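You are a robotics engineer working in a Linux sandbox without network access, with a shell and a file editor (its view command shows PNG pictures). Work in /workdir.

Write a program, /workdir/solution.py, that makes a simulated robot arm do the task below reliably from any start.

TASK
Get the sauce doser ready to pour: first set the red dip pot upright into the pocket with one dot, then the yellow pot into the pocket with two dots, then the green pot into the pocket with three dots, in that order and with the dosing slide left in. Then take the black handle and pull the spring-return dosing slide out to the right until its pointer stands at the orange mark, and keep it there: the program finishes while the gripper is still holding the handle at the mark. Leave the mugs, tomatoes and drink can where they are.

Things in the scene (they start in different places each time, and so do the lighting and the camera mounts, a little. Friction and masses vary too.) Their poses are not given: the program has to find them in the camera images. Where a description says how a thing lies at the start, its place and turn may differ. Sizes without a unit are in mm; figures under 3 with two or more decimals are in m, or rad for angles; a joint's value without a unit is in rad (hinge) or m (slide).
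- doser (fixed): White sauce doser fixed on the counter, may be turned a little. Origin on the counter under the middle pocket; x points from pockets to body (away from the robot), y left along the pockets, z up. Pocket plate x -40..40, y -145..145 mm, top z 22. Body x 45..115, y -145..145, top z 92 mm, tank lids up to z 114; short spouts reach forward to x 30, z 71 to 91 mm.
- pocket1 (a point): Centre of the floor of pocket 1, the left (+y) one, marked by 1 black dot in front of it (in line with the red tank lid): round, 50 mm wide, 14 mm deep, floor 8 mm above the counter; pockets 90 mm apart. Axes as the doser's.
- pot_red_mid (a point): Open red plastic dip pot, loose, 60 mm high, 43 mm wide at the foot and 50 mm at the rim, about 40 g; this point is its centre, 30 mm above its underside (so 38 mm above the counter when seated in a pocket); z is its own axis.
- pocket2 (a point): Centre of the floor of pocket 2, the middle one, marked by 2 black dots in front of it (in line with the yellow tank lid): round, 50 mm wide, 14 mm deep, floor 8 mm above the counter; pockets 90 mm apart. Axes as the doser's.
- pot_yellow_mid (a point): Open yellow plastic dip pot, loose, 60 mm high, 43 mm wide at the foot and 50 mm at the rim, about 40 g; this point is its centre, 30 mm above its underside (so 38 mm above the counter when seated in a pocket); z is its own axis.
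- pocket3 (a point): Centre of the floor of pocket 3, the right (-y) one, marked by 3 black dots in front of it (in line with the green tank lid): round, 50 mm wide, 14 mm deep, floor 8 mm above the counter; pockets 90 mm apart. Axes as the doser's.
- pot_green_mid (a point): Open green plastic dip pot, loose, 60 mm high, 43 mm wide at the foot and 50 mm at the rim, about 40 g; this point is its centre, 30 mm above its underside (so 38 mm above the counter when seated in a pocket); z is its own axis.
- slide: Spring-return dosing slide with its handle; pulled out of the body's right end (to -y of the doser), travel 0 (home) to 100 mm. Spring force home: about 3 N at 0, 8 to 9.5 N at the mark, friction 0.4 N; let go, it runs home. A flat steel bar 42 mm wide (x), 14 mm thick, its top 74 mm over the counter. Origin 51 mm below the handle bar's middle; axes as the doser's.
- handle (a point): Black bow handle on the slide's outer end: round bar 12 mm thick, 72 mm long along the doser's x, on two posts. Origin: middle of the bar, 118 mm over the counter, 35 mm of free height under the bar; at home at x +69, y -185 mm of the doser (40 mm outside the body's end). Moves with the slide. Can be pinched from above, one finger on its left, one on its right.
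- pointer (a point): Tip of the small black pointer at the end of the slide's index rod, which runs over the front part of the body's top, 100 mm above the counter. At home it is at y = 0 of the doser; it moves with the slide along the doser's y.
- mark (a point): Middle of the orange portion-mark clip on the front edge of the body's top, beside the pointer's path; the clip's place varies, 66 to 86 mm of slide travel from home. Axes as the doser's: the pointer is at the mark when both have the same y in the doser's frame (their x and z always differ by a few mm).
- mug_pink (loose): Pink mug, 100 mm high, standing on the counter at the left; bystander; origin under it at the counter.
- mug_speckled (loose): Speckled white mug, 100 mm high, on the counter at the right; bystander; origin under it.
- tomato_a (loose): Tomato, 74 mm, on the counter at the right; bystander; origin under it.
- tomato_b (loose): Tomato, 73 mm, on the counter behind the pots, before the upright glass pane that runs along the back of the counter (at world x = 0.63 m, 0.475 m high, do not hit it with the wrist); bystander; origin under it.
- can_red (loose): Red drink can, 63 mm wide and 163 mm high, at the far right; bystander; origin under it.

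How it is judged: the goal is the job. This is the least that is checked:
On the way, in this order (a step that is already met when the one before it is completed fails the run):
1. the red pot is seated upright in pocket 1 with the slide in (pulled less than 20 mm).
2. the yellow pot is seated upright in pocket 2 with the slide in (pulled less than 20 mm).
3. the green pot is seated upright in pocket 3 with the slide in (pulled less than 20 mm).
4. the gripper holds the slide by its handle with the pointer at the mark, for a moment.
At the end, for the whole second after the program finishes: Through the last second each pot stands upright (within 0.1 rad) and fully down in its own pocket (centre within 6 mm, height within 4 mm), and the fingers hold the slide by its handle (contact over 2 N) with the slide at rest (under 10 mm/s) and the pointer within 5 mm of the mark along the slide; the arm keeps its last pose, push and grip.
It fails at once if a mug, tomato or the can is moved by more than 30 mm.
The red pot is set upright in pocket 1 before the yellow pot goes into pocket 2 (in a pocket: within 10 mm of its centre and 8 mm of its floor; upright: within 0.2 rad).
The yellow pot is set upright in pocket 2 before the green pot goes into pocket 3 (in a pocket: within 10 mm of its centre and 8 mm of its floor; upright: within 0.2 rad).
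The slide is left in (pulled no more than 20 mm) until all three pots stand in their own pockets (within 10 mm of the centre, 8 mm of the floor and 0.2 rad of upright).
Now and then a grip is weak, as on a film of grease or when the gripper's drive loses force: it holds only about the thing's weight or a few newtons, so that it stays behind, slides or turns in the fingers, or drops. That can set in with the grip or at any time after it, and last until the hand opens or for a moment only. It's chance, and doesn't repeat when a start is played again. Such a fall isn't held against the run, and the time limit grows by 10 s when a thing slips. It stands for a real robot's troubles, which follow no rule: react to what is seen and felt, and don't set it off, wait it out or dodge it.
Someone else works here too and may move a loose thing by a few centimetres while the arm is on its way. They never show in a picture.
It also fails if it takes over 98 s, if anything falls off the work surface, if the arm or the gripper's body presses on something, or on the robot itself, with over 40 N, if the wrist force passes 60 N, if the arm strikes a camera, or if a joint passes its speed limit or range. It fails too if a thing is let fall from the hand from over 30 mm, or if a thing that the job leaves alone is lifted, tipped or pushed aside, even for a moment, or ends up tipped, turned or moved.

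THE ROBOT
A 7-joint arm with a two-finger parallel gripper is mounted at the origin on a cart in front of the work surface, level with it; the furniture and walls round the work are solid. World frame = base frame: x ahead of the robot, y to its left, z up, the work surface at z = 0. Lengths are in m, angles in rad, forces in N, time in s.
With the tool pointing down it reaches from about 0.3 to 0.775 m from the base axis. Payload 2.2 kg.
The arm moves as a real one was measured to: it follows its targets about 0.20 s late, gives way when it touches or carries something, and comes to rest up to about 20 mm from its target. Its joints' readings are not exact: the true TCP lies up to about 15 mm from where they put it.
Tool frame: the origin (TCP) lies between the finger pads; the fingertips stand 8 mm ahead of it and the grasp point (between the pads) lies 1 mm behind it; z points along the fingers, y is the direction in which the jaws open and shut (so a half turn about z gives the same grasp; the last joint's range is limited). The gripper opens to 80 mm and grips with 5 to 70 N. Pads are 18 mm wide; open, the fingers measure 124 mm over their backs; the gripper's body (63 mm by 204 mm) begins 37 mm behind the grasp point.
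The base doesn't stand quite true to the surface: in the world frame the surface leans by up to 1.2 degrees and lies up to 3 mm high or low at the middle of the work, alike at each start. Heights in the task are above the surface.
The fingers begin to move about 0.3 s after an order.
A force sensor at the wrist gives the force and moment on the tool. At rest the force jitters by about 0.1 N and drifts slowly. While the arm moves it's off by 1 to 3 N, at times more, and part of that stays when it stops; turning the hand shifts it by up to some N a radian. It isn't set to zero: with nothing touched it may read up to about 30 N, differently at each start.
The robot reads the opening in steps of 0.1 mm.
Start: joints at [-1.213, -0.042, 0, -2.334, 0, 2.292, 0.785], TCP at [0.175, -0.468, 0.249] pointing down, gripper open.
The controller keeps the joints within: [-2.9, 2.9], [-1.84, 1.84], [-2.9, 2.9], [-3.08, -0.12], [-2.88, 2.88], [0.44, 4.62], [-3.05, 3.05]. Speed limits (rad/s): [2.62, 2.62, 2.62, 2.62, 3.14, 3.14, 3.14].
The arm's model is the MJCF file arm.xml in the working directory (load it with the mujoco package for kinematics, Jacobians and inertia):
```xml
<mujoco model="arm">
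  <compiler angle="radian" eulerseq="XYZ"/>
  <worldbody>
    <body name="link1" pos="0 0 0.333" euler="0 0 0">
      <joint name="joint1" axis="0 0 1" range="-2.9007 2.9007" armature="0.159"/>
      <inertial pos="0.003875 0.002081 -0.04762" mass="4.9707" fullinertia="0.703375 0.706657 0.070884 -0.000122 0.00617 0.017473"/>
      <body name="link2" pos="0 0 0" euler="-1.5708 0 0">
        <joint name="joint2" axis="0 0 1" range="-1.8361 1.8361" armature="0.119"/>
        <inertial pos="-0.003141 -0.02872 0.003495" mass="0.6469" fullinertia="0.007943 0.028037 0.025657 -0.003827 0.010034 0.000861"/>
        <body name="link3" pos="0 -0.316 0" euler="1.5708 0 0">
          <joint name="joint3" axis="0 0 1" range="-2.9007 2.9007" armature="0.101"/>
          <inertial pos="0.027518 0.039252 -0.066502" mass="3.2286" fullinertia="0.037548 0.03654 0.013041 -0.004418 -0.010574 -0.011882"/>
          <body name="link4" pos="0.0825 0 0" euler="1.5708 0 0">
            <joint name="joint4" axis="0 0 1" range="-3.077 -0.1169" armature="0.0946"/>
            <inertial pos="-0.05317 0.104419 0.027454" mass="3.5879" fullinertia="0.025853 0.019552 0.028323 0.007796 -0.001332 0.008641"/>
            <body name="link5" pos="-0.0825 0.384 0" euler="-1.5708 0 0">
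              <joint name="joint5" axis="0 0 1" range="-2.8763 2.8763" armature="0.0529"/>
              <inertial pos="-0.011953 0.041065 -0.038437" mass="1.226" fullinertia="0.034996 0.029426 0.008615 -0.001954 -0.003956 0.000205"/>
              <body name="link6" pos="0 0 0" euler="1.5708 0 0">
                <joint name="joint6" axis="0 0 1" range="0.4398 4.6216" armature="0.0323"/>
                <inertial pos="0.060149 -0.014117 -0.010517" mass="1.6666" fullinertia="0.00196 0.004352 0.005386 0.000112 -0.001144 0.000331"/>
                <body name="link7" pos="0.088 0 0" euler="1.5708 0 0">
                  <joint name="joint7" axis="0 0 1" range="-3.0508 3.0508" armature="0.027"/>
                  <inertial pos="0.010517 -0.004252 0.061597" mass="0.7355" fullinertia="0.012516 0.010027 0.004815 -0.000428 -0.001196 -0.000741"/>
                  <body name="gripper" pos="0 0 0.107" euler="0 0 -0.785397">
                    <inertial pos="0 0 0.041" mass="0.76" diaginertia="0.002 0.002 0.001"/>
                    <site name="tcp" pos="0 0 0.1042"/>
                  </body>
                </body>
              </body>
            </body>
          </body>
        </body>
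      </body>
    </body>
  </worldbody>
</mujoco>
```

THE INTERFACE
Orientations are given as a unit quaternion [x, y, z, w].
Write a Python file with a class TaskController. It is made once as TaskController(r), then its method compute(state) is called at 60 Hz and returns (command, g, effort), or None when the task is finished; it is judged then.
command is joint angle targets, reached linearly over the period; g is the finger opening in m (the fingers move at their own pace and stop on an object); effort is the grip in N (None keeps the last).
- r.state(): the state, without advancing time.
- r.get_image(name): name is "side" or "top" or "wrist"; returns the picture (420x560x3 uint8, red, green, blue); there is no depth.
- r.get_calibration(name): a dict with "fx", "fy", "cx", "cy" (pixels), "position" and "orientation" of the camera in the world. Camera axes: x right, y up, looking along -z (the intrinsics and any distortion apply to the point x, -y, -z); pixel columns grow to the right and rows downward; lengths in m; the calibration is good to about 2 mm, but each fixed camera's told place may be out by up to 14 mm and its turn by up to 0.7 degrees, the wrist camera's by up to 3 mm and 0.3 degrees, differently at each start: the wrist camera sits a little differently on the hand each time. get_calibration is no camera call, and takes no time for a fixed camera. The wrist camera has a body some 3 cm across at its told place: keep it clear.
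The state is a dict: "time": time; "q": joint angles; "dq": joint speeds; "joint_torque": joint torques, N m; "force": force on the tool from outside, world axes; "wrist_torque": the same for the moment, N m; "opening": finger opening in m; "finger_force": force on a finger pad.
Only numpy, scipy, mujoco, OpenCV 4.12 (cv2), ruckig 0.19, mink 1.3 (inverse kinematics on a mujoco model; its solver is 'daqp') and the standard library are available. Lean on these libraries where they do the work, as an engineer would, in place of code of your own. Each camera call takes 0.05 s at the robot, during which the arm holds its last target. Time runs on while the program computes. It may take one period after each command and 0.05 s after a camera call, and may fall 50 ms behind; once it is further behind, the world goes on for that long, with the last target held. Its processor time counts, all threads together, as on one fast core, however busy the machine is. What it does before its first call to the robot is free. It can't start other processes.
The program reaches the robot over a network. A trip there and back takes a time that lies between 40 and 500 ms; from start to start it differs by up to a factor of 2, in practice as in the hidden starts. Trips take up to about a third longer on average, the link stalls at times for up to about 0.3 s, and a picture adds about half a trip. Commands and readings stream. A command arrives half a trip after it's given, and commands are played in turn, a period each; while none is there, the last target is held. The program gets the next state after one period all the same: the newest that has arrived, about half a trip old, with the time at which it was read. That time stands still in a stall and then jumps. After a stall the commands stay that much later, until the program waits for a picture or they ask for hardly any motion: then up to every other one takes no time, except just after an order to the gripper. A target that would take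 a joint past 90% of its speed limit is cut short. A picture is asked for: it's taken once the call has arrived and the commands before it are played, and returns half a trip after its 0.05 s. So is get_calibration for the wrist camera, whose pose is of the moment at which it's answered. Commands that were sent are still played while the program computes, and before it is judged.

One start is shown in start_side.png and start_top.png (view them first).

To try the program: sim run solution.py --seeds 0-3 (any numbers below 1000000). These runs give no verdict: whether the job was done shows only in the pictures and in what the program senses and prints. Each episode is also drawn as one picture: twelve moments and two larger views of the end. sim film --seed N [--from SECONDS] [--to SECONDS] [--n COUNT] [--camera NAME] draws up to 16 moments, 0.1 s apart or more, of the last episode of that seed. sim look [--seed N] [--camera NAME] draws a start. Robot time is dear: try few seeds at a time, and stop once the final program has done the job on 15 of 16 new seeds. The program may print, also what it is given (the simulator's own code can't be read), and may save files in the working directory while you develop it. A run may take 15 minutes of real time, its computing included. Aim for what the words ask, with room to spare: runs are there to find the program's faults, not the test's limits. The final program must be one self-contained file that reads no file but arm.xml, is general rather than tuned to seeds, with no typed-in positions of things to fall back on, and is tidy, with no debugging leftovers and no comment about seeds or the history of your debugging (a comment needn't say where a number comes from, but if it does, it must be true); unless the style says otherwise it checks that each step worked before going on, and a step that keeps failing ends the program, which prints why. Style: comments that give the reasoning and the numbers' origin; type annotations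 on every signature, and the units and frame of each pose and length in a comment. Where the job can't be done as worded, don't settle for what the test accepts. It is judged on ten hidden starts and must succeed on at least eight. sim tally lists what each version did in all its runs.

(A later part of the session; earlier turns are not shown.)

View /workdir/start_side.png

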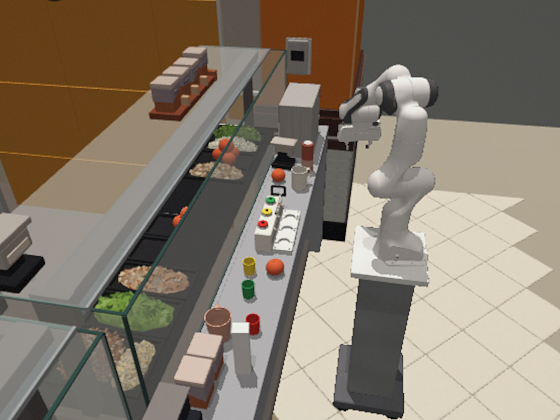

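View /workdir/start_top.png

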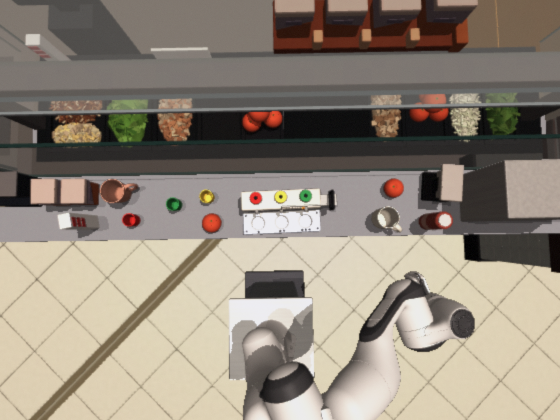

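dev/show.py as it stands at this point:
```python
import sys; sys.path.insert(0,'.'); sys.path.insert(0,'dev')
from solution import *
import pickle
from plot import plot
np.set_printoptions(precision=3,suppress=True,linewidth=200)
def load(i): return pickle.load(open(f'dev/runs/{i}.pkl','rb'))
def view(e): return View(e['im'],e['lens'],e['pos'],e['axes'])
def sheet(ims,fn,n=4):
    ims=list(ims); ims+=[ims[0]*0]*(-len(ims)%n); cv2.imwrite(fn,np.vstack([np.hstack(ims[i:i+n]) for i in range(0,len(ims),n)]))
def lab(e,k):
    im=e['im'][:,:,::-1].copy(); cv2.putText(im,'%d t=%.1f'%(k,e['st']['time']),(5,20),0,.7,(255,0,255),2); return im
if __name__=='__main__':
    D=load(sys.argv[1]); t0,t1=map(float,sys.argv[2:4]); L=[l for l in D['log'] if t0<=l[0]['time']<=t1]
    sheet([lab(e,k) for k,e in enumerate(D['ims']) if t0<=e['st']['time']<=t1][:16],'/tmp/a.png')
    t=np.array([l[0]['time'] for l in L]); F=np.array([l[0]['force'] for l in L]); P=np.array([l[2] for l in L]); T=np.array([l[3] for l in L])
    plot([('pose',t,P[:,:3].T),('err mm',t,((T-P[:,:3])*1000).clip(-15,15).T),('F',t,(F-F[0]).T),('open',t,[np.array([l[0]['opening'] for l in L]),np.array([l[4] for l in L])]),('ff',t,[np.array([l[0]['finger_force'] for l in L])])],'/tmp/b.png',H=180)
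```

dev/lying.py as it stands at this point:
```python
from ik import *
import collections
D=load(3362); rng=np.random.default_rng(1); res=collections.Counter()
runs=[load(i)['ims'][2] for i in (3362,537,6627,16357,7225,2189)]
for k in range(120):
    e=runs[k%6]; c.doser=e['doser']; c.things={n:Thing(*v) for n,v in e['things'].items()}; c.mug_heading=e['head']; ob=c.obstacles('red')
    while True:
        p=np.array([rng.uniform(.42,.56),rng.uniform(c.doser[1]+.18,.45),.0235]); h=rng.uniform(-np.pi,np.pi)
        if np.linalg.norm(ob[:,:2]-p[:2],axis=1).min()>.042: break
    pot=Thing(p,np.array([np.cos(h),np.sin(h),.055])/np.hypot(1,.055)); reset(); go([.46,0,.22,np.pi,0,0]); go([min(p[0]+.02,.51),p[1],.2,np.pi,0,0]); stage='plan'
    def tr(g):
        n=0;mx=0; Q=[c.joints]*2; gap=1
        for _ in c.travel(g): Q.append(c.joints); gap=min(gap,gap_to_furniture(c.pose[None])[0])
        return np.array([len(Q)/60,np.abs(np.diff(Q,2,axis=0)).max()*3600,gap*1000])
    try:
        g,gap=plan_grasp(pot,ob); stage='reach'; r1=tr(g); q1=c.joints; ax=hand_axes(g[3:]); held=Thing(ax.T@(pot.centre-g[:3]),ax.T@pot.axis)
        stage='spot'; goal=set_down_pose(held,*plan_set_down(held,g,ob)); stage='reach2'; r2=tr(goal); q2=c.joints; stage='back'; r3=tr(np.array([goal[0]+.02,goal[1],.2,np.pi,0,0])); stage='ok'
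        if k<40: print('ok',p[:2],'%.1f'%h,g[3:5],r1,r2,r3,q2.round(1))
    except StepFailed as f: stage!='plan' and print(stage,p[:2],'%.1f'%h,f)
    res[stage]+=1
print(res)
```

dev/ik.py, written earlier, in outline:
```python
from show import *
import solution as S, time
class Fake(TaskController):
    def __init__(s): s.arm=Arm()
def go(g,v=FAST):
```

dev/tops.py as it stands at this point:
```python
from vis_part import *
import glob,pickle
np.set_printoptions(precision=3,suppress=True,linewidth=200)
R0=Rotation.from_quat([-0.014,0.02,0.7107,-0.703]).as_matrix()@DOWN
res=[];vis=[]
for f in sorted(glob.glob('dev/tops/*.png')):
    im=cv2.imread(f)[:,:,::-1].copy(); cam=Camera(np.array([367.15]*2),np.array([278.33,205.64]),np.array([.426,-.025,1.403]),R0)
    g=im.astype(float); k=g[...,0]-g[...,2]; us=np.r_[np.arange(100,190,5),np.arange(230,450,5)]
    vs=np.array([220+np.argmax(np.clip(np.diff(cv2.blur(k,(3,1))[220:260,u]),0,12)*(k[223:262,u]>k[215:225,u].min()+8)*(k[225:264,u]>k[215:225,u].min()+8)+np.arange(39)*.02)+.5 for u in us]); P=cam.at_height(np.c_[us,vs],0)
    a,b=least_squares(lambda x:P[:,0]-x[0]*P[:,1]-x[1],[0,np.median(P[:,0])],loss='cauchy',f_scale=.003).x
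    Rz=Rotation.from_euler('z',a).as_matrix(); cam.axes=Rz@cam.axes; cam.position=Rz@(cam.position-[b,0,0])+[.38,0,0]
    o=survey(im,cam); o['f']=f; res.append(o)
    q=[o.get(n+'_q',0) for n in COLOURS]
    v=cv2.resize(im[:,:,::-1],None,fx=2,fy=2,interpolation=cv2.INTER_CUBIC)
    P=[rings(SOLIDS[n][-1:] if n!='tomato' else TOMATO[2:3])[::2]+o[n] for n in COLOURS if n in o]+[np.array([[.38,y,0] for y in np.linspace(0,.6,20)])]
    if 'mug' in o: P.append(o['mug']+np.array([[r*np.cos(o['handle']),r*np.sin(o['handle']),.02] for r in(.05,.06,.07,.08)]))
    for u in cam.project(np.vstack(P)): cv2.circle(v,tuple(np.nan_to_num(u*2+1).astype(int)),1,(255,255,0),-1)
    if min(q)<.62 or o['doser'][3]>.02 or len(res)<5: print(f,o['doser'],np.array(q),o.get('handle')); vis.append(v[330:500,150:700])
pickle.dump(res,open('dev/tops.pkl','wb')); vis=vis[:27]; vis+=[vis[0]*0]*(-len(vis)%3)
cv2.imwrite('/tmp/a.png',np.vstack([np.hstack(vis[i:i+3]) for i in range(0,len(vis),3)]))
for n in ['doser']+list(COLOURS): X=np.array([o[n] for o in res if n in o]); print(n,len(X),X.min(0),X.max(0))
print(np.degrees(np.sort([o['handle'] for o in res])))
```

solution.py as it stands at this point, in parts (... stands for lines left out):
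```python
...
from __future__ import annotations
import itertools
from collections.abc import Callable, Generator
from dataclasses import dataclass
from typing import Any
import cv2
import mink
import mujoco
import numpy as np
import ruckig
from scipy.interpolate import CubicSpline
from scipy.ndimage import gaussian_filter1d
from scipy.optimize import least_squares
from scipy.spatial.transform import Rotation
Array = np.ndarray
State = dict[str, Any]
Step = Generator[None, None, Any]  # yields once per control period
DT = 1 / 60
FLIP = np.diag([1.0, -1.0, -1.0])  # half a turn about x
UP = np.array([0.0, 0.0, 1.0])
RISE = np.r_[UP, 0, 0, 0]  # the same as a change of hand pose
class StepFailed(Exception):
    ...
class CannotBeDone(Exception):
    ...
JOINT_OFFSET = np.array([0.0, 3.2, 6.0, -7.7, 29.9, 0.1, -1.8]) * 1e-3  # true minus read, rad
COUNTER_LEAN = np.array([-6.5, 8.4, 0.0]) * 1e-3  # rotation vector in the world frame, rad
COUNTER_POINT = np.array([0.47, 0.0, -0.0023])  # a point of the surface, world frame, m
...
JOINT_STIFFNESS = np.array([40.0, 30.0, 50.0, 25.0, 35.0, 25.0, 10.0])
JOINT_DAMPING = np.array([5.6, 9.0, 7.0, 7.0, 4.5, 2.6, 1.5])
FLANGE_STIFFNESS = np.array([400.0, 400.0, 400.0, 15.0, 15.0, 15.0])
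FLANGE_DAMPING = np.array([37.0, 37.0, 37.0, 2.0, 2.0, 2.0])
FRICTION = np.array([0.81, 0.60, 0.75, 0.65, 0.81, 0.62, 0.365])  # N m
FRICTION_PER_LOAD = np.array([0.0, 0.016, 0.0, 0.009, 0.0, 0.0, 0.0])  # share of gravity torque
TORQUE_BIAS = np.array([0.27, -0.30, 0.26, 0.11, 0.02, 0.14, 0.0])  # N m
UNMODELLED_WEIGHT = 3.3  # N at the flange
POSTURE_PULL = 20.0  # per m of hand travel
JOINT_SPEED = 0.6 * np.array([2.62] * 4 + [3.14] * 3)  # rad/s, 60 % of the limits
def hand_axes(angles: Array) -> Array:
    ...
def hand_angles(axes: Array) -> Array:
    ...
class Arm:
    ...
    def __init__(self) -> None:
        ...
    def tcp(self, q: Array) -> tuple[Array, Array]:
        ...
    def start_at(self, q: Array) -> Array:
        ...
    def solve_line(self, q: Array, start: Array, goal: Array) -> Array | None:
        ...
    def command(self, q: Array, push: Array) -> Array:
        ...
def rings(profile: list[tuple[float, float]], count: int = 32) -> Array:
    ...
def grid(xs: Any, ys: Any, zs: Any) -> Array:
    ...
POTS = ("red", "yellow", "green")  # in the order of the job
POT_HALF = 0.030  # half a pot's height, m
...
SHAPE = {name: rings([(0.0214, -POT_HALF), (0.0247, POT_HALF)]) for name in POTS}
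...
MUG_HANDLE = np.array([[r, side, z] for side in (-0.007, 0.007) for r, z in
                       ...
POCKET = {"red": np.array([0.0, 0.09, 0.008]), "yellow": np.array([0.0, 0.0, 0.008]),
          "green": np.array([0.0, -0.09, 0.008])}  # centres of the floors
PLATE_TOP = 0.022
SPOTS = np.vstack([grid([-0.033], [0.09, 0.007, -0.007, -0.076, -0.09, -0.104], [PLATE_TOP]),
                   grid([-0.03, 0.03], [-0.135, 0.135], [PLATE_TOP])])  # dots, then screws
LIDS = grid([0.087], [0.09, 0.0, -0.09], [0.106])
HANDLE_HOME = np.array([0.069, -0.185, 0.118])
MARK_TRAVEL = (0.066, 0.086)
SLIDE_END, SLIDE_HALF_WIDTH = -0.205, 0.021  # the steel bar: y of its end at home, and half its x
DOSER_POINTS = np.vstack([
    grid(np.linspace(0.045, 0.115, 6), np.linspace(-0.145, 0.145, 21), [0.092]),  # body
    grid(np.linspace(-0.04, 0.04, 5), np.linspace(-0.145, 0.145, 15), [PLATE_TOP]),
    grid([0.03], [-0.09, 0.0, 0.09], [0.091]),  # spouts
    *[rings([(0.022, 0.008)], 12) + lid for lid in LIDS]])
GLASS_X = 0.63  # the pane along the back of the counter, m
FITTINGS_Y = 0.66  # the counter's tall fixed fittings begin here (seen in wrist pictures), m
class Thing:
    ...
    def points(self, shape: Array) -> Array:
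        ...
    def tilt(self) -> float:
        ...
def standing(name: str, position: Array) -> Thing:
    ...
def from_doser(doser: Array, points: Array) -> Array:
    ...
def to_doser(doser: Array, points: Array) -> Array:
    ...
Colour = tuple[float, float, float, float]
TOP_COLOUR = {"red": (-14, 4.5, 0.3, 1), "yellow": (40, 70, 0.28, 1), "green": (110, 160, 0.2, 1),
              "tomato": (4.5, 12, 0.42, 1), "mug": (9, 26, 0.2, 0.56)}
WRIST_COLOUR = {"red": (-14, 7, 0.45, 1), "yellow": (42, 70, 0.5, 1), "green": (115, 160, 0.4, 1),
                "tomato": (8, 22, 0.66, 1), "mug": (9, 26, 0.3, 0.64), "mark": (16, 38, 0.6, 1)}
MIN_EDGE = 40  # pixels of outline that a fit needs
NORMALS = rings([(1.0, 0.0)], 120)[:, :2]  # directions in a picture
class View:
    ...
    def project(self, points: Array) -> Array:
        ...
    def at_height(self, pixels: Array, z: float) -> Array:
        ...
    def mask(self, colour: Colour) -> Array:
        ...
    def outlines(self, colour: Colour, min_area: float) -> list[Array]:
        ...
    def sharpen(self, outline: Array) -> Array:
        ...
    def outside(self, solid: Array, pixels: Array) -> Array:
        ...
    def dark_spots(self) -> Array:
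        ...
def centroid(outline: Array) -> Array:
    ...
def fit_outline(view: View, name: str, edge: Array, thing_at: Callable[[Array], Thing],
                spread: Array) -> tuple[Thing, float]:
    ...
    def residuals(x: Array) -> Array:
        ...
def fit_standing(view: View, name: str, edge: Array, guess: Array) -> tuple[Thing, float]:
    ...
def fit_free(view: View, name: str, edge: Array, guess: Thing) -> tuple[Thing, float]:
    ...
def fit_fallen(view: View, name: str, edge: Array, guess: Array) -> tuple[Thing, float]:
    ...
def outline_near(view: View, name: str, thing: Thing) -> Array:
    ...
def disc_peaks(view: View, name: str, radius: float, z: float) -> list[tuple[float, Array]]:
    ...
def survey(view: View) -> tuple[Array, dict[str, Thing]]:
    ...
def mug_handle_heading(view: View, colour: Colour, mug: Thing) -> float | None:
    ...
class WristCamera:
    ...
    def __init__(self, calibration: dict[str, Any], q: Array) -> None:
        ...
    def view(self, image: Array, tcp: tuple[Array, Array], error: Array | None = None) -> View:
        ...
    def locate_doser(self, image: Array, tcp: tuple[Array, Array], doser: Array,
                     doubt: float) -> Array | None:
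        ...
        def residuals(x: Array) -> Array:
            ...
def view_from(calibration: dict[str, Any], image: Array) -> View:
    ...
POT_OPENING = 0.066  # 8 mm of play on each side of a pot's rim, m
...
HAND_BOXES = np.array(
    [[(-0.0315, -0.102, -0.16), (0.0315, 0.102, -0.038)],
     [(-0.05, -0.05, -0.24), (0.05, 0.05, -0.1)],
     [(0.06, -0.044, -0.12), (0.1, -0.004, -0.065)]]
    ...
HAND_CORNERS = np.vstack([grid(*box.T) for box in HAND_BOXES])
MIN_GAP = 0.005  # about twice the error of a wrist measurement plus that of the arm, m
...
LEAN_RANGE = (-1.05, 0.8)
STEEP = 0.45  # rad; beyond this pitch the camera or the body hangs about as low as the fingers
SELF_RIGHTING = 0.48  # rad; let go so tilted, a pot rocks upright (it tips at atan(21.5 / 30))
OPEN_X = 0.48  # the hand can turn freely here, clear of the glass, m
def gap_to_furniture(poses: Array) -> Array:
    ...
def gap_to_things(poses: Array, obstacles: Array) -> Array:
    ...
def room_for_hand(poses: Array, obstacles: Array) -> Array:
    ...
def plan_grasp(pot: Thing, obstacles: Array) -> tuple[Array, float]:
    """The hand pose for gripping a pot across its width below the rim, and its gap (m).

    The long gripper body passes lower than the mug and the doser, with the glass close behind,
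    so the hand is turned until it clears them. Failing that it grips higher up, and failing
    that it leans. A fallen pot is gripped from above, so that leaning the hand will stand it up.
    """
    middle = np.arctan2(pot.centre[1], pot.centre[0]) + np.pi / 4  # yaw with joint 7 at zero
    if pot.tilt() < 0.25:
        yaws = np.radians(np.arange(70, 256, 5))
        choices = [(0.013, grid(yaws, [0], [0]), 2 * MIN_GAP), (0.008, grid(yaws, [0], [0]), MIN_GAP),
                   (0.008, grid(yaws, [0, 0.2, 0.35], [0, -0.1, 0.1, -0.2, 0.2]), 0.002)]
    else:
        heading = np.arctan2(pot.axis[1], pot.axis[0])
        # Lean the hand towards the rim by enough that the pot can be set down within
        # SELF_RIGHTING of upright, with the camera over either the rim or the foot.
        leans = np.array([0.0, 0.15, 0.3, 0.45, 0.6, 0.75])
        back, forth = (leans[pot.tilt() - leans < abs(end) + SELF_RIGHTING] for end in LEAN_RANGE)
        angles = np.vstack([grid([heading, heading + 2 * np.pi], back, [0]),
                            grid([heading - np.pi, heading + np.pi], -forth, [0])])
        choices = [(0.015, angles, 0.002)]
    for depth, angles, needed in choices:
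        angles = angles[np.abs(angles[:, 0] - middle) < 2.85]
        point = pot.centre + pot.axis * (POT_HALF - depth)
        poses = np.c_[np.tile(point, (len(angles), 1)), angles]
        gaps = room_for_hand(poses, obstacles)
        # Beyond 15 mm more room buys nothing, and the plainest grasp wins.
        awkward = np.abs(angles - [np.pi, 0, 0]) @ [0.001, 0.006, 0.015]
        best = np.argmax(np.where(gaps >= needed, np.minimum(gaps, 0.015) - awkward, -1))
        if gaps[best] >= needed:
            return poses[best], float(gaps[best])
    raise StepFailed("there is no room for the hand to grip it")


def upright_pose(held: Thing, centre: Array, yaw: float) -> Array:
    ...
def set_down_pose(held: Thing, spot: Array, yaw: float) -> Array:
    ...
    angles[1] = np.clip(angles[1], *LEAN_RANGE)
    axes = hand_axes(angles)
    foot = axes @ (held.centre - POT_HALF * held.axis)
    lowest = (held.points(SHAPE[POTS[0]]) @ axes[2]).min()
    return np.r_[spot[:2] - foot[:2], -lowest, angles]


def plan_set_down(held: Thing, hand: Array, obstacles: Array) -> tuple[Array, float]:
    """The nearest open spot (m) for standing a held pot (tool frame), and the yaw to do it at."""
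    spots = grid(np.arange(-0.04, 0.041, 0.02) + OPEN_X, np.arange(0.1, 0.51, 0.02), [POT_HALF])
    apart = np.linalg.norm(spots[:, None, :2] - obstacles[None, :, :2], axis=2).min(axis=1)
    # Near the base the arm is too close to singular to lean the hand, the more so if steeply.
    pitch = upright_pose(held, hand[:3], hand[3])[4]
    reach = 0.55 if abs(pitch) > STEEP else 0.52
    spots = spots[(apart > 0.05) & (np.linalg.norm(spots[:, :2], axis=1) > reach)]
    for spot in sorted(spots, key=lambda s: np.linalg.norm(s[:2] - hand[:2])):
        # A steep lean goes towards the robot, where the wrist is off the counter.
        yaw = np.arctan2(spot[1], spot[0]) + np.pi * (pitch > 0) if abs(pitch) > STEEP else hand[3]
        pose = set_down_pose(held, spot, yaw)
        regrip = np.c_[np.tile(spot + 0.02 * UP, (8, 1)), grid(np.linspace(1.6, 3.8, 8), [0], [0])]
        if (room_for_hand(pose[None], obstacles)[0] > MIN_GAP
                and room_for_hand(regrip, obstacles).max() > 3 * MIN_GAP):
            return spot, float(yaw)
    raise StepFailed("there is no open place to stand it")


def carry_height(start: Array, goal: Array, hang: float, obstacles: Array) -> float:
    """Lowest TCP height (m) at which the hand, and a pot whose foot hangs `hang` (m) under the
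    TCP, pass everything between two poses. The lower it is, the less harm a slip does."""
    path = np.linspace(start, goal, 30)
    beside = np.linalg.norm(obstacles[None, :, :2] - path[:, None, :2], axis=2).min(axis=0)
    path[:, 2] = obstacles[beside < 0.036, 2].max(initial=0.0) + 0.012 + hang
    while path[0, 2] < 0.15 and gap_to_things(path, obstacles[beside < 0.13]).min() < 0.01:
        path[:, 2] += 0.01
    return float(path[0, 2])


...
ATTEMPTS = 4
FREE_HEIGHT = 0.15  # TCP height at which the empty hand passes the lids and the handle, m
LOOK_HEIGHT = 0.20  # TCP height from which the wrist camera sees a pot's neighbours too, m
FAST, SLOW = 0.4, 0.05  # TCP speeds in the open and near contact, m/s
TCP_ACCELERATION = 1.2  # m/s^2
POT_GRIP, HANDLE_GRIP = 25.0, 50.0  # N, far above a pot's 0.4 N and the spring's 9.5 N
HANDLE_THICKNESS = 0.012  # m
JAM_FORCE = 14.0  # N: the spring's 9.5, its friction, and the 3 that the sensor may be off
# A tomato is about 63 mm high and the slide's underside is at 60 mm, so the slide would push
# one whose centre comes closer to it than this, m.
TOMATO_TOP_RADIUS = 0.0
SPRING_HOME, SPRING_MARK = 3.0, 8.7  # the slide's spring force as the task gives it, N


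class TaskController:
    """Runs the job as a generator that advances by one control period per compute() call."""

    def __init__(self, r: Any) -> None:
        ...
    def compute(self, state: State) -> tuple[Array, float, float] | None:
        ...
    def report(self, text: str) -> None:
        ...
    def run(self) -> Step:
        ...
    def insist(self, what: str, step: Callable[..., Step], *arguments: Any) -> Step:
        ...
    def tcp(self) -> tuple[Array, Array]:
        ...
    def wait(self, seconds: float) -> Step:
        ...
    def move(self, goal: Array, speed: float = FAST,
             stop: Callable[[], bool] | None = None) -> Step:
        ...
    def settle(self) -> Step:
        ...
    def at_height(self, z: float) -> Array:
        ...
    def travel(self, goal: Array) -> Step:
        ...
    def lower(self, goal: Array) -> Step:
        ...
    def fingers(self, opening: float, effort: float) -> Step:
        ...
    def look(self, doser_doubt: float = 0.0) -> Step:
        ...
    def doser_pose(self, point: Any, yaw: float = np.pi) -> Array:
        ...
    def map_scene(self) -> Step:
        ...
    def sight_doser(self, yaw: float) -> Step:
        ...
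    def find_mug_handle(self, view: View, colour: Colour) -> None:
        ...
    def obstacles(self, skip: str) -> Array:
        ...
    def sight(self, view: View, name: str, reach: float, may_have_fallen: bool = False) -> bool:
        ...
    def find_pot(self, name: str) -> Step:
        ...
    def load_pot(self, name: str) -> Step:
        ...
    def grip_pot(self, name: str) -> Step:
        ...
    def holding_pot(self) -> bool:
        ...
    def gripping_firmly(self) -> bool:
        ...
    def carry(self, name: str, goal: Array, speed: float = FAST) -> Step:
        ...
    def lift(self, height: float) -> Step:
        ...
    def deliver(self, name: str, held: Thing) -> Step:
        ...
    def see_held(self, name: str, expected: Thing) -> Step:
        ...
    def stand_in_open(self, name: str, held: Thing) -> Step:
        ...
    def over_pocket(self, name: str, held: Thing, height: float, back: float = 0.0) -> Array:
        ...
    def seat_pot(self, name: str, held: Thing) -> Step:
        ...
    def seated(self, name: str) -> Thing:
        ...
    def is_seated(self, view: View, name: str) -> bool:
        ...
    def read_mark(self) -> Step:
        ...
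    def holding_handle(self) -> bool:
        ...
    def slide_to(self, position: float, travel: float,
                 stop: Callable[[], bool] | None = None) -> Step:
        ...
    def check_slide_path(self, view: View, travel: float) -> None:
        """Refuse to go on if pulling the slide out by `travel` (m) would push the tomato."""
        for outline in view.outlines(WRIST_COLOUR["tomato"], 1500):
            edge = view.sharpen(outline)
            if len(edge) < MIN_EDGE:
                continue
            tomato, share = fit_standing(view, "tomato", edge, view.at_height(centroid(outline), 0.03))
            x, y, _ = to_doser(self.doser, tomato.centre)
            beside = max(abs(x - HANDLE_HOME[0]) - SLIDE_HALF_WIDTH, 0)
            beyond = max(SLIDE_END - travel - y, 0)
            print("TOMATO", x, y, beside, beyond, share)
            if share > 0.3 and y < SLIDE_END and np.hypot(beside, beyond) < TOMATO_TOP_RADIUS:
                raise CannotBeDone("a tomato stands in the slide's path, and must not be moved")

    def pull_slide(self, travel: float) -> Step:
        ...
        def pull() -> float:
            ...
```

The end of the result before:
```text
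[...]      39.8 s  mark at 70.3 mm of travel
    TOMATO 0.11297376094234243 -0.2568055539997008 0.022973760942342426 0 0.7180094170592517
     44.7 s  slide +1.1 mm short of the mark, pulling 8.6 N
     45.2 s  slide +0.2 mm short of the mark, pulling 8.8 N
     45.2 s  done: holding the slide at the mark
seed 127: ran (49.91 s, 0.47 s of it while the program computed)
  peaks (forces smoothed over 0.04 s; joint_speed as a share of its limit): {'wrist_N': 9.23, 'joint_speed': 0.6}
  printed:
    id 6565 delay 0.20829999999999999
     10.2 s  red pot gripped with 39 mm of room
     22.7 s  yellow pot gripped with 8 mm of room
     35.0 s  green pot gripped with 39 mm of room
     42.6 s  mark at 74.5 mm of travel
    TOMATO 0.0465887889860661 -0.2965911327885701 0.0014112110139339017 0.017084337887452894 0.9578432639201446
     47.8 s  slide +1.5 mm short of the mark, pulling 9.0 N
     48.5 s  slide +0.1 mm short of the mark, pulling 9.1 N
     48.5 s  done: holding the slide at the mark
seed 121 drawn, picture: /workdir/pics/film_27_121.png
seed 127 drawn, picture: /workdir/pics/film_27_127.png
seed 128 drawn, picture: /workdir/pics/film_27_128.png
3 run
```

```bash
cd /workdir; cat > dev/tom2.py <<'E'
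from show import *
out=[]
for i in sys.argv[1:]:
    D=load(i); E=[e for e in D['ims'] if to_doser(e['doser'],e['tcp'][0])[1]<-.18]
    for e in E:
        v=view(e)
        for o in v.outlines(WRIST_COLOUR['tomato'],1500):
            t,sh=fit_standing(v,'tomato',v.sharpen(o),v.at_height(centroid(o),.03)); print(i,e['st']['time'],to_doser(e['doser'],t.centre)*1000,round(sh,2),'end',to_doser(e['doser'],e['tcp'][0])[1]*1000-20)
    out+=[lab(E[0],0),lab(E[-1],1)]
    if i=='4629':
        for l in [l for l in D['log'] if l[0]['time']>E[0]['st']['time']+1.8][:150:6]: print('   ',l[0]['time'],round(to_doser(e['doser'],l[3])[1]*1000-20,1),l[0]['force']-E[0]['st']['force'])
sheet(out,'/tmp/a.png',2)
E
python dev/tom2.py 4629 8086 6565
```

View /tmp/a.png

```text
4629 40.975 [  81.363 -274.826   31.835] 0.98 end -204.55637450801078
4629 44.975 [  81.229 -277.819   31.826] 0.59 end -265.41226624948433
    42.7917 -203.7 [0.094 0.095 0.245]
    42.8917 -203.8 [-0.328 -4.683 -1.447]
    42.9917 -205.3 [-6.108  3.015  4.417]
    43.0917 -205.3 [-5.741  3.25   4.719]
    43.2 -205.5 [-0.869  3.705  1.505]
    43.2917 -206.9 [-0.614  4.32   0.032]
    43.4 -211.4 [-0.289  4.416  0.121]
    43.4917 -216.4 [-0.409  4.728  0.842]
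    43.5917 -222.0 [-0.18   5.154  0.383]
    43.7 -227.8 [0.249 5.355 0.235]
    43.7917 -232.5 [-0.167  5.745  0.291]
    43.9 -237.9 [-0.38   6.222  0.356]
    43.9917 -242.5 [-0.2    6.732  0.489]
    44.0917 -247.6 [0.248 6.941 0.097]
    44.1917 -252.6 [0.078 7.253 0.392]
    44.2833 -257.3 [-0.11   7.528  0.116]
    44.3917 -262.7 [-0.601  9.845  1.652]
    44.4833 -264.5 [-1.937 13.283  1.807]
    44.5917 -265.2 [-2.613 15.473  2.029]
    44.7 -265.4 [-2.087 14.634  1.009]
    44.7917 -265.4 [-1.874 15.432  1.398]
    45.0667 -265.4 [-1.955 15.465  1.565]
    45.175 -265.4 [-2.323 14.54   1.272]
    45.2667 -264.5 [-1.599 10.117  0.077]
    45.3667 -263.0 [-1.231  7.701 -0.3  ]
8086 41.05 [ 112.974 -256.806   31.787] 0.72 end -205.05564763429524
8086 44.6833 [ 123.003 -304.971   31.787] 0.08 end -274.238947587693
8086 45.2 [ 125.429 -305.985   31.787] 0.09 end -275.12495339648973
6565 43.8833 [  46.589 -296.591   31.874] 0.96 end -204.30805685272017
6565 47.7583 [  46.007 -297.553   31.874] 0.87 end -277.9905220381873
6565 48.4917 [  46.03  -297.548   31.874] 0.83 end -279.45088472441273
```

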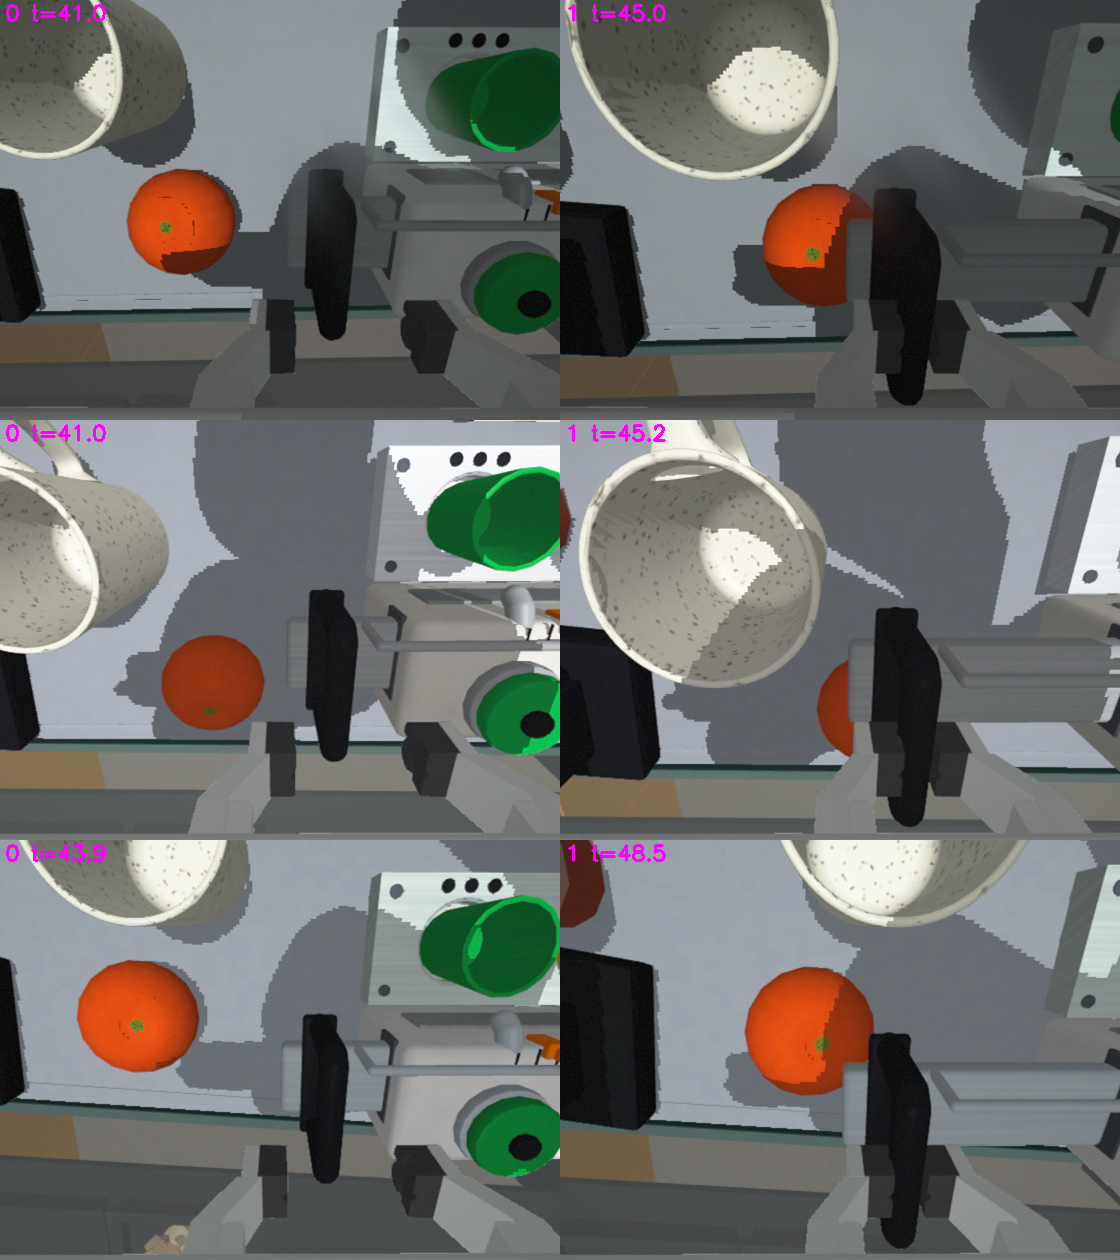

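```bash
cd /workdir; python - <<'E'
s=open('solution.py').read()
s=s.replace('            print("TOMATO", x, y, beside, beyond, share)\n','')
s=s.replace('''# A tomato is about 63 mm high and the slide's underside is at 60 mm, so the slide would push
# one whose centre comes closer to it than this, m.
TOMATO_TOP_RADIUS = 0.0
''','''# A tomato is some 63 mm high and the slide's underside is at 60 mm. The slide was measured to
# meet it 14.5 mm from its centre, and to jam on it; this is that less 2.5 mm of doubt, m.
TOMATO_TOP_RADIUS = 0.012
''')
a=s.index("def plan_set_down("); b=s.index("def carry_height(")
s=s[:a]+'''def plan_set_down(held: Thing, hand: Array, obstacles: Array) -> tuple[Array, float]:
    """The nearest open spot (m) for standing a held pot (tool frame), and the yaw to do it at."""
    pitch = upright_pose(held, hand[:3], hand[3])[4]
    steep = abs(pitch) > STEEP
    spots = grid(np.arange(-0.04, 0.061, 0.02) + OPEN_X, np.arange(0.1, 0.53, 0.02), [POT_HALF])
    apart = np.linalg.norm(spots[:, None, :2] - obstacles[None, :, :2], axis=2).min(axis=1)
    # Near the base the arm is too close to singular to lean the hand, the more so if steeply.
    spots = spots[(apart > 0.045) & (np.linalg.norm(spots[:, :2], axis=1) > (0.55 if steep else 0.52))]
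    spots = spots[np.argsort(np.linalg.norm(spots[:, :2] - hand[:2], axis=1))]
    upright_hands = grid(np.linspace(1.6, 3.8, 12), [0], [0])
    for regrip_room, spot in itertools.product((3 * MIN_GAP, 1.5 * MIN_GAP), spots):
        # A steep lean goes towards the robot, where the wrist is off the counter.
        inwards = np.arctan2(spot[1], spot[0]) + np.pi * (pitch > 0)
        yaws = inwards + np.array([0.0, -0.2, 0.2]) if steep else hand[3:4]
        gaps = room_for_hand(np.array([set_down_pose(held, spot, yaw) for yaw in yaws]), obstacles)
        regrips = np.c_[np.tile(spot + 0.02 * UP, (len(upright_hands), 1)), upright_hands]
        if gaps.max() > MIN_GAP and room_for_hand(regrips, obstacles).max() > regrip_room:
            return spot, float(yaws[np.argmax(gaps > MIN_GAP)])
    raise StepFailed("there is no open place to stand it")


'''+s[b:]
s=s.replace('''        choices = [(0.013, grid(yaws, [0], [0]), 2 * MIN_GAP), (0.008, grid(yaws, [0], [0]), MIN_GAP),
                   (0.008, grid(yaws, [0, 0.2, 0.35], [0, -0.1, 0.1, -0.2, 0.2]), 0.002)]''','''        upright, pitches = grid(yaws, [0], [0]), [0, 0.2, 0.35]
        # (depth of the TCP under the rim in m, angles, gap needed in m). At 13 mm the rim is
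        # above the pads, so the pot's taper helps to hold it.
        choices = [(0.013, upright, 2 * MIN_GAP), (0.008, upright, MIN_GAP),
                   (0.008, grid(yaws, pitches, [0, -0.1, 0.1, -0.2, 0.2]), MIN_GAP),
                   (0.005, grid(yaws, pitches, [0, -0.15, 0.15, -0.27, 0.27]), 0.0)]''')
open('solution.py','w').write(s)
E
python dev/lying.py | tail -1
cat > dev/clear2.py <<'E'
from ik import *
import collections
res=pickle.load(open('dev/tops.pkl','rb')); rng=np.random.default_rng(0); C=collections.Counter(); tm=0
def run(g):
    Q=[c.joints]*2; gap=1
    for _ in g: Q.append(c.joints); gap=min(gap,gap_to_furniture(c.pose[None])[0],gap_to_things(c.pose[None],ob)[0])
    return gap
for o in res:
  if 'mug' not in o or 'green' not in o: continue
  for rep in range(3):
    c.doser=np.r_[o['doser'][:2],0,o['doser'][2]]; c.things={n:standing(n,o[n]) for n in SHAPE}; c.mug_heading=o['handle']
    if rep:
        for _ in range(50):
            a_=rng.uniform(0,6.28); p=o['red'][:2]+rng.uniform(.015,.04)*np.array([np.cos(a_),np.sin(a_)])
            if np.linalg.norm(c.obstacles('red')[:,:2]-p,axis=1).min()>.04 and .41<p[0]<.585: break
        c.things['red']=standing('red',p)
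    reset(); go([.46,0,.22,np.pi,0,0])
    for n in POTS[:1 if rep else 3]:
        ob=c.obstacles(n); pot=c.things[n]; stage='plan'
        try:
            for k in range(3):
                pot=c.things[n]; x,y,_=pot.centre; run(c.travel(np.array([min(x+.02,.51),min(y+.02,.54),.2,np.pi,0,0])))
                t=time.time(); g,gap=plan_grasp(pot,ob); tm=max(tm,time.time()-t); stage='reach'; g1=run(c.travel(g)); ax=hand_axes(g[3:]); held=Thing(ax.T@(pot.centre-g[:3]),ax.T@pot.axis)
                if abs(g[4:]).max()<.01:
                    ap=c.over_pocket(n,held,0,.01); h=carry_height(g,ap,held.centre[2]+.03,ob); stage='carry'
                    g2=min(run(c.move(c.at_height(h))),run(c.move(np.r_[ap[:2],h,ap[3:]])),run(c.move(c.over_pocket(n,held,.024)))); C['h%.2f'%h]+=1
                else:
                    stage='spot'; sp,yaw=plan_set_down(held,g,ob); goal=set_down_pose(held,sp,yaw); h=carry_height(g,goal,goal[2],ob); stage='shift'
                    g2=min(run(c.move(c.at_height(h))),run(c.move(np.r_[goal[:2],h,goal[3:]])),run(c.move(goal))); c.things[n]=standing(n,sp); C['shift%d'%k]+=1
                if min(g1,g2)<.004: print(o['f'],rep,n,pot.centre[:2],g[2:],'gap %.1f %.1f %.1f'%(gap*1e3,g1*1e3,g2*1e3))
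                if stage=='carry': break
            stage='ok'
        except StepFailed as f: print(o['f'],rep,n,pot.centre[:2],stage,f)
        C[stage]+=1; c.things[n]=c.seated(n)
print(sorted(C.items()),tm)
E
python dev/clear2.py
```

```text
Counter({'ok': 72, 'plan': 47, 'reach': 1})
[('h0.08', 52), ('h0.11', 3), ('h0.12', 131), ('h0.13', 72), ('h0.15', 99), ('h0.16', 13), ('h0.17', 6), ('h0.18', 4), ('ok', 380), ('shift0', 32)] 0.05038332939147949
```

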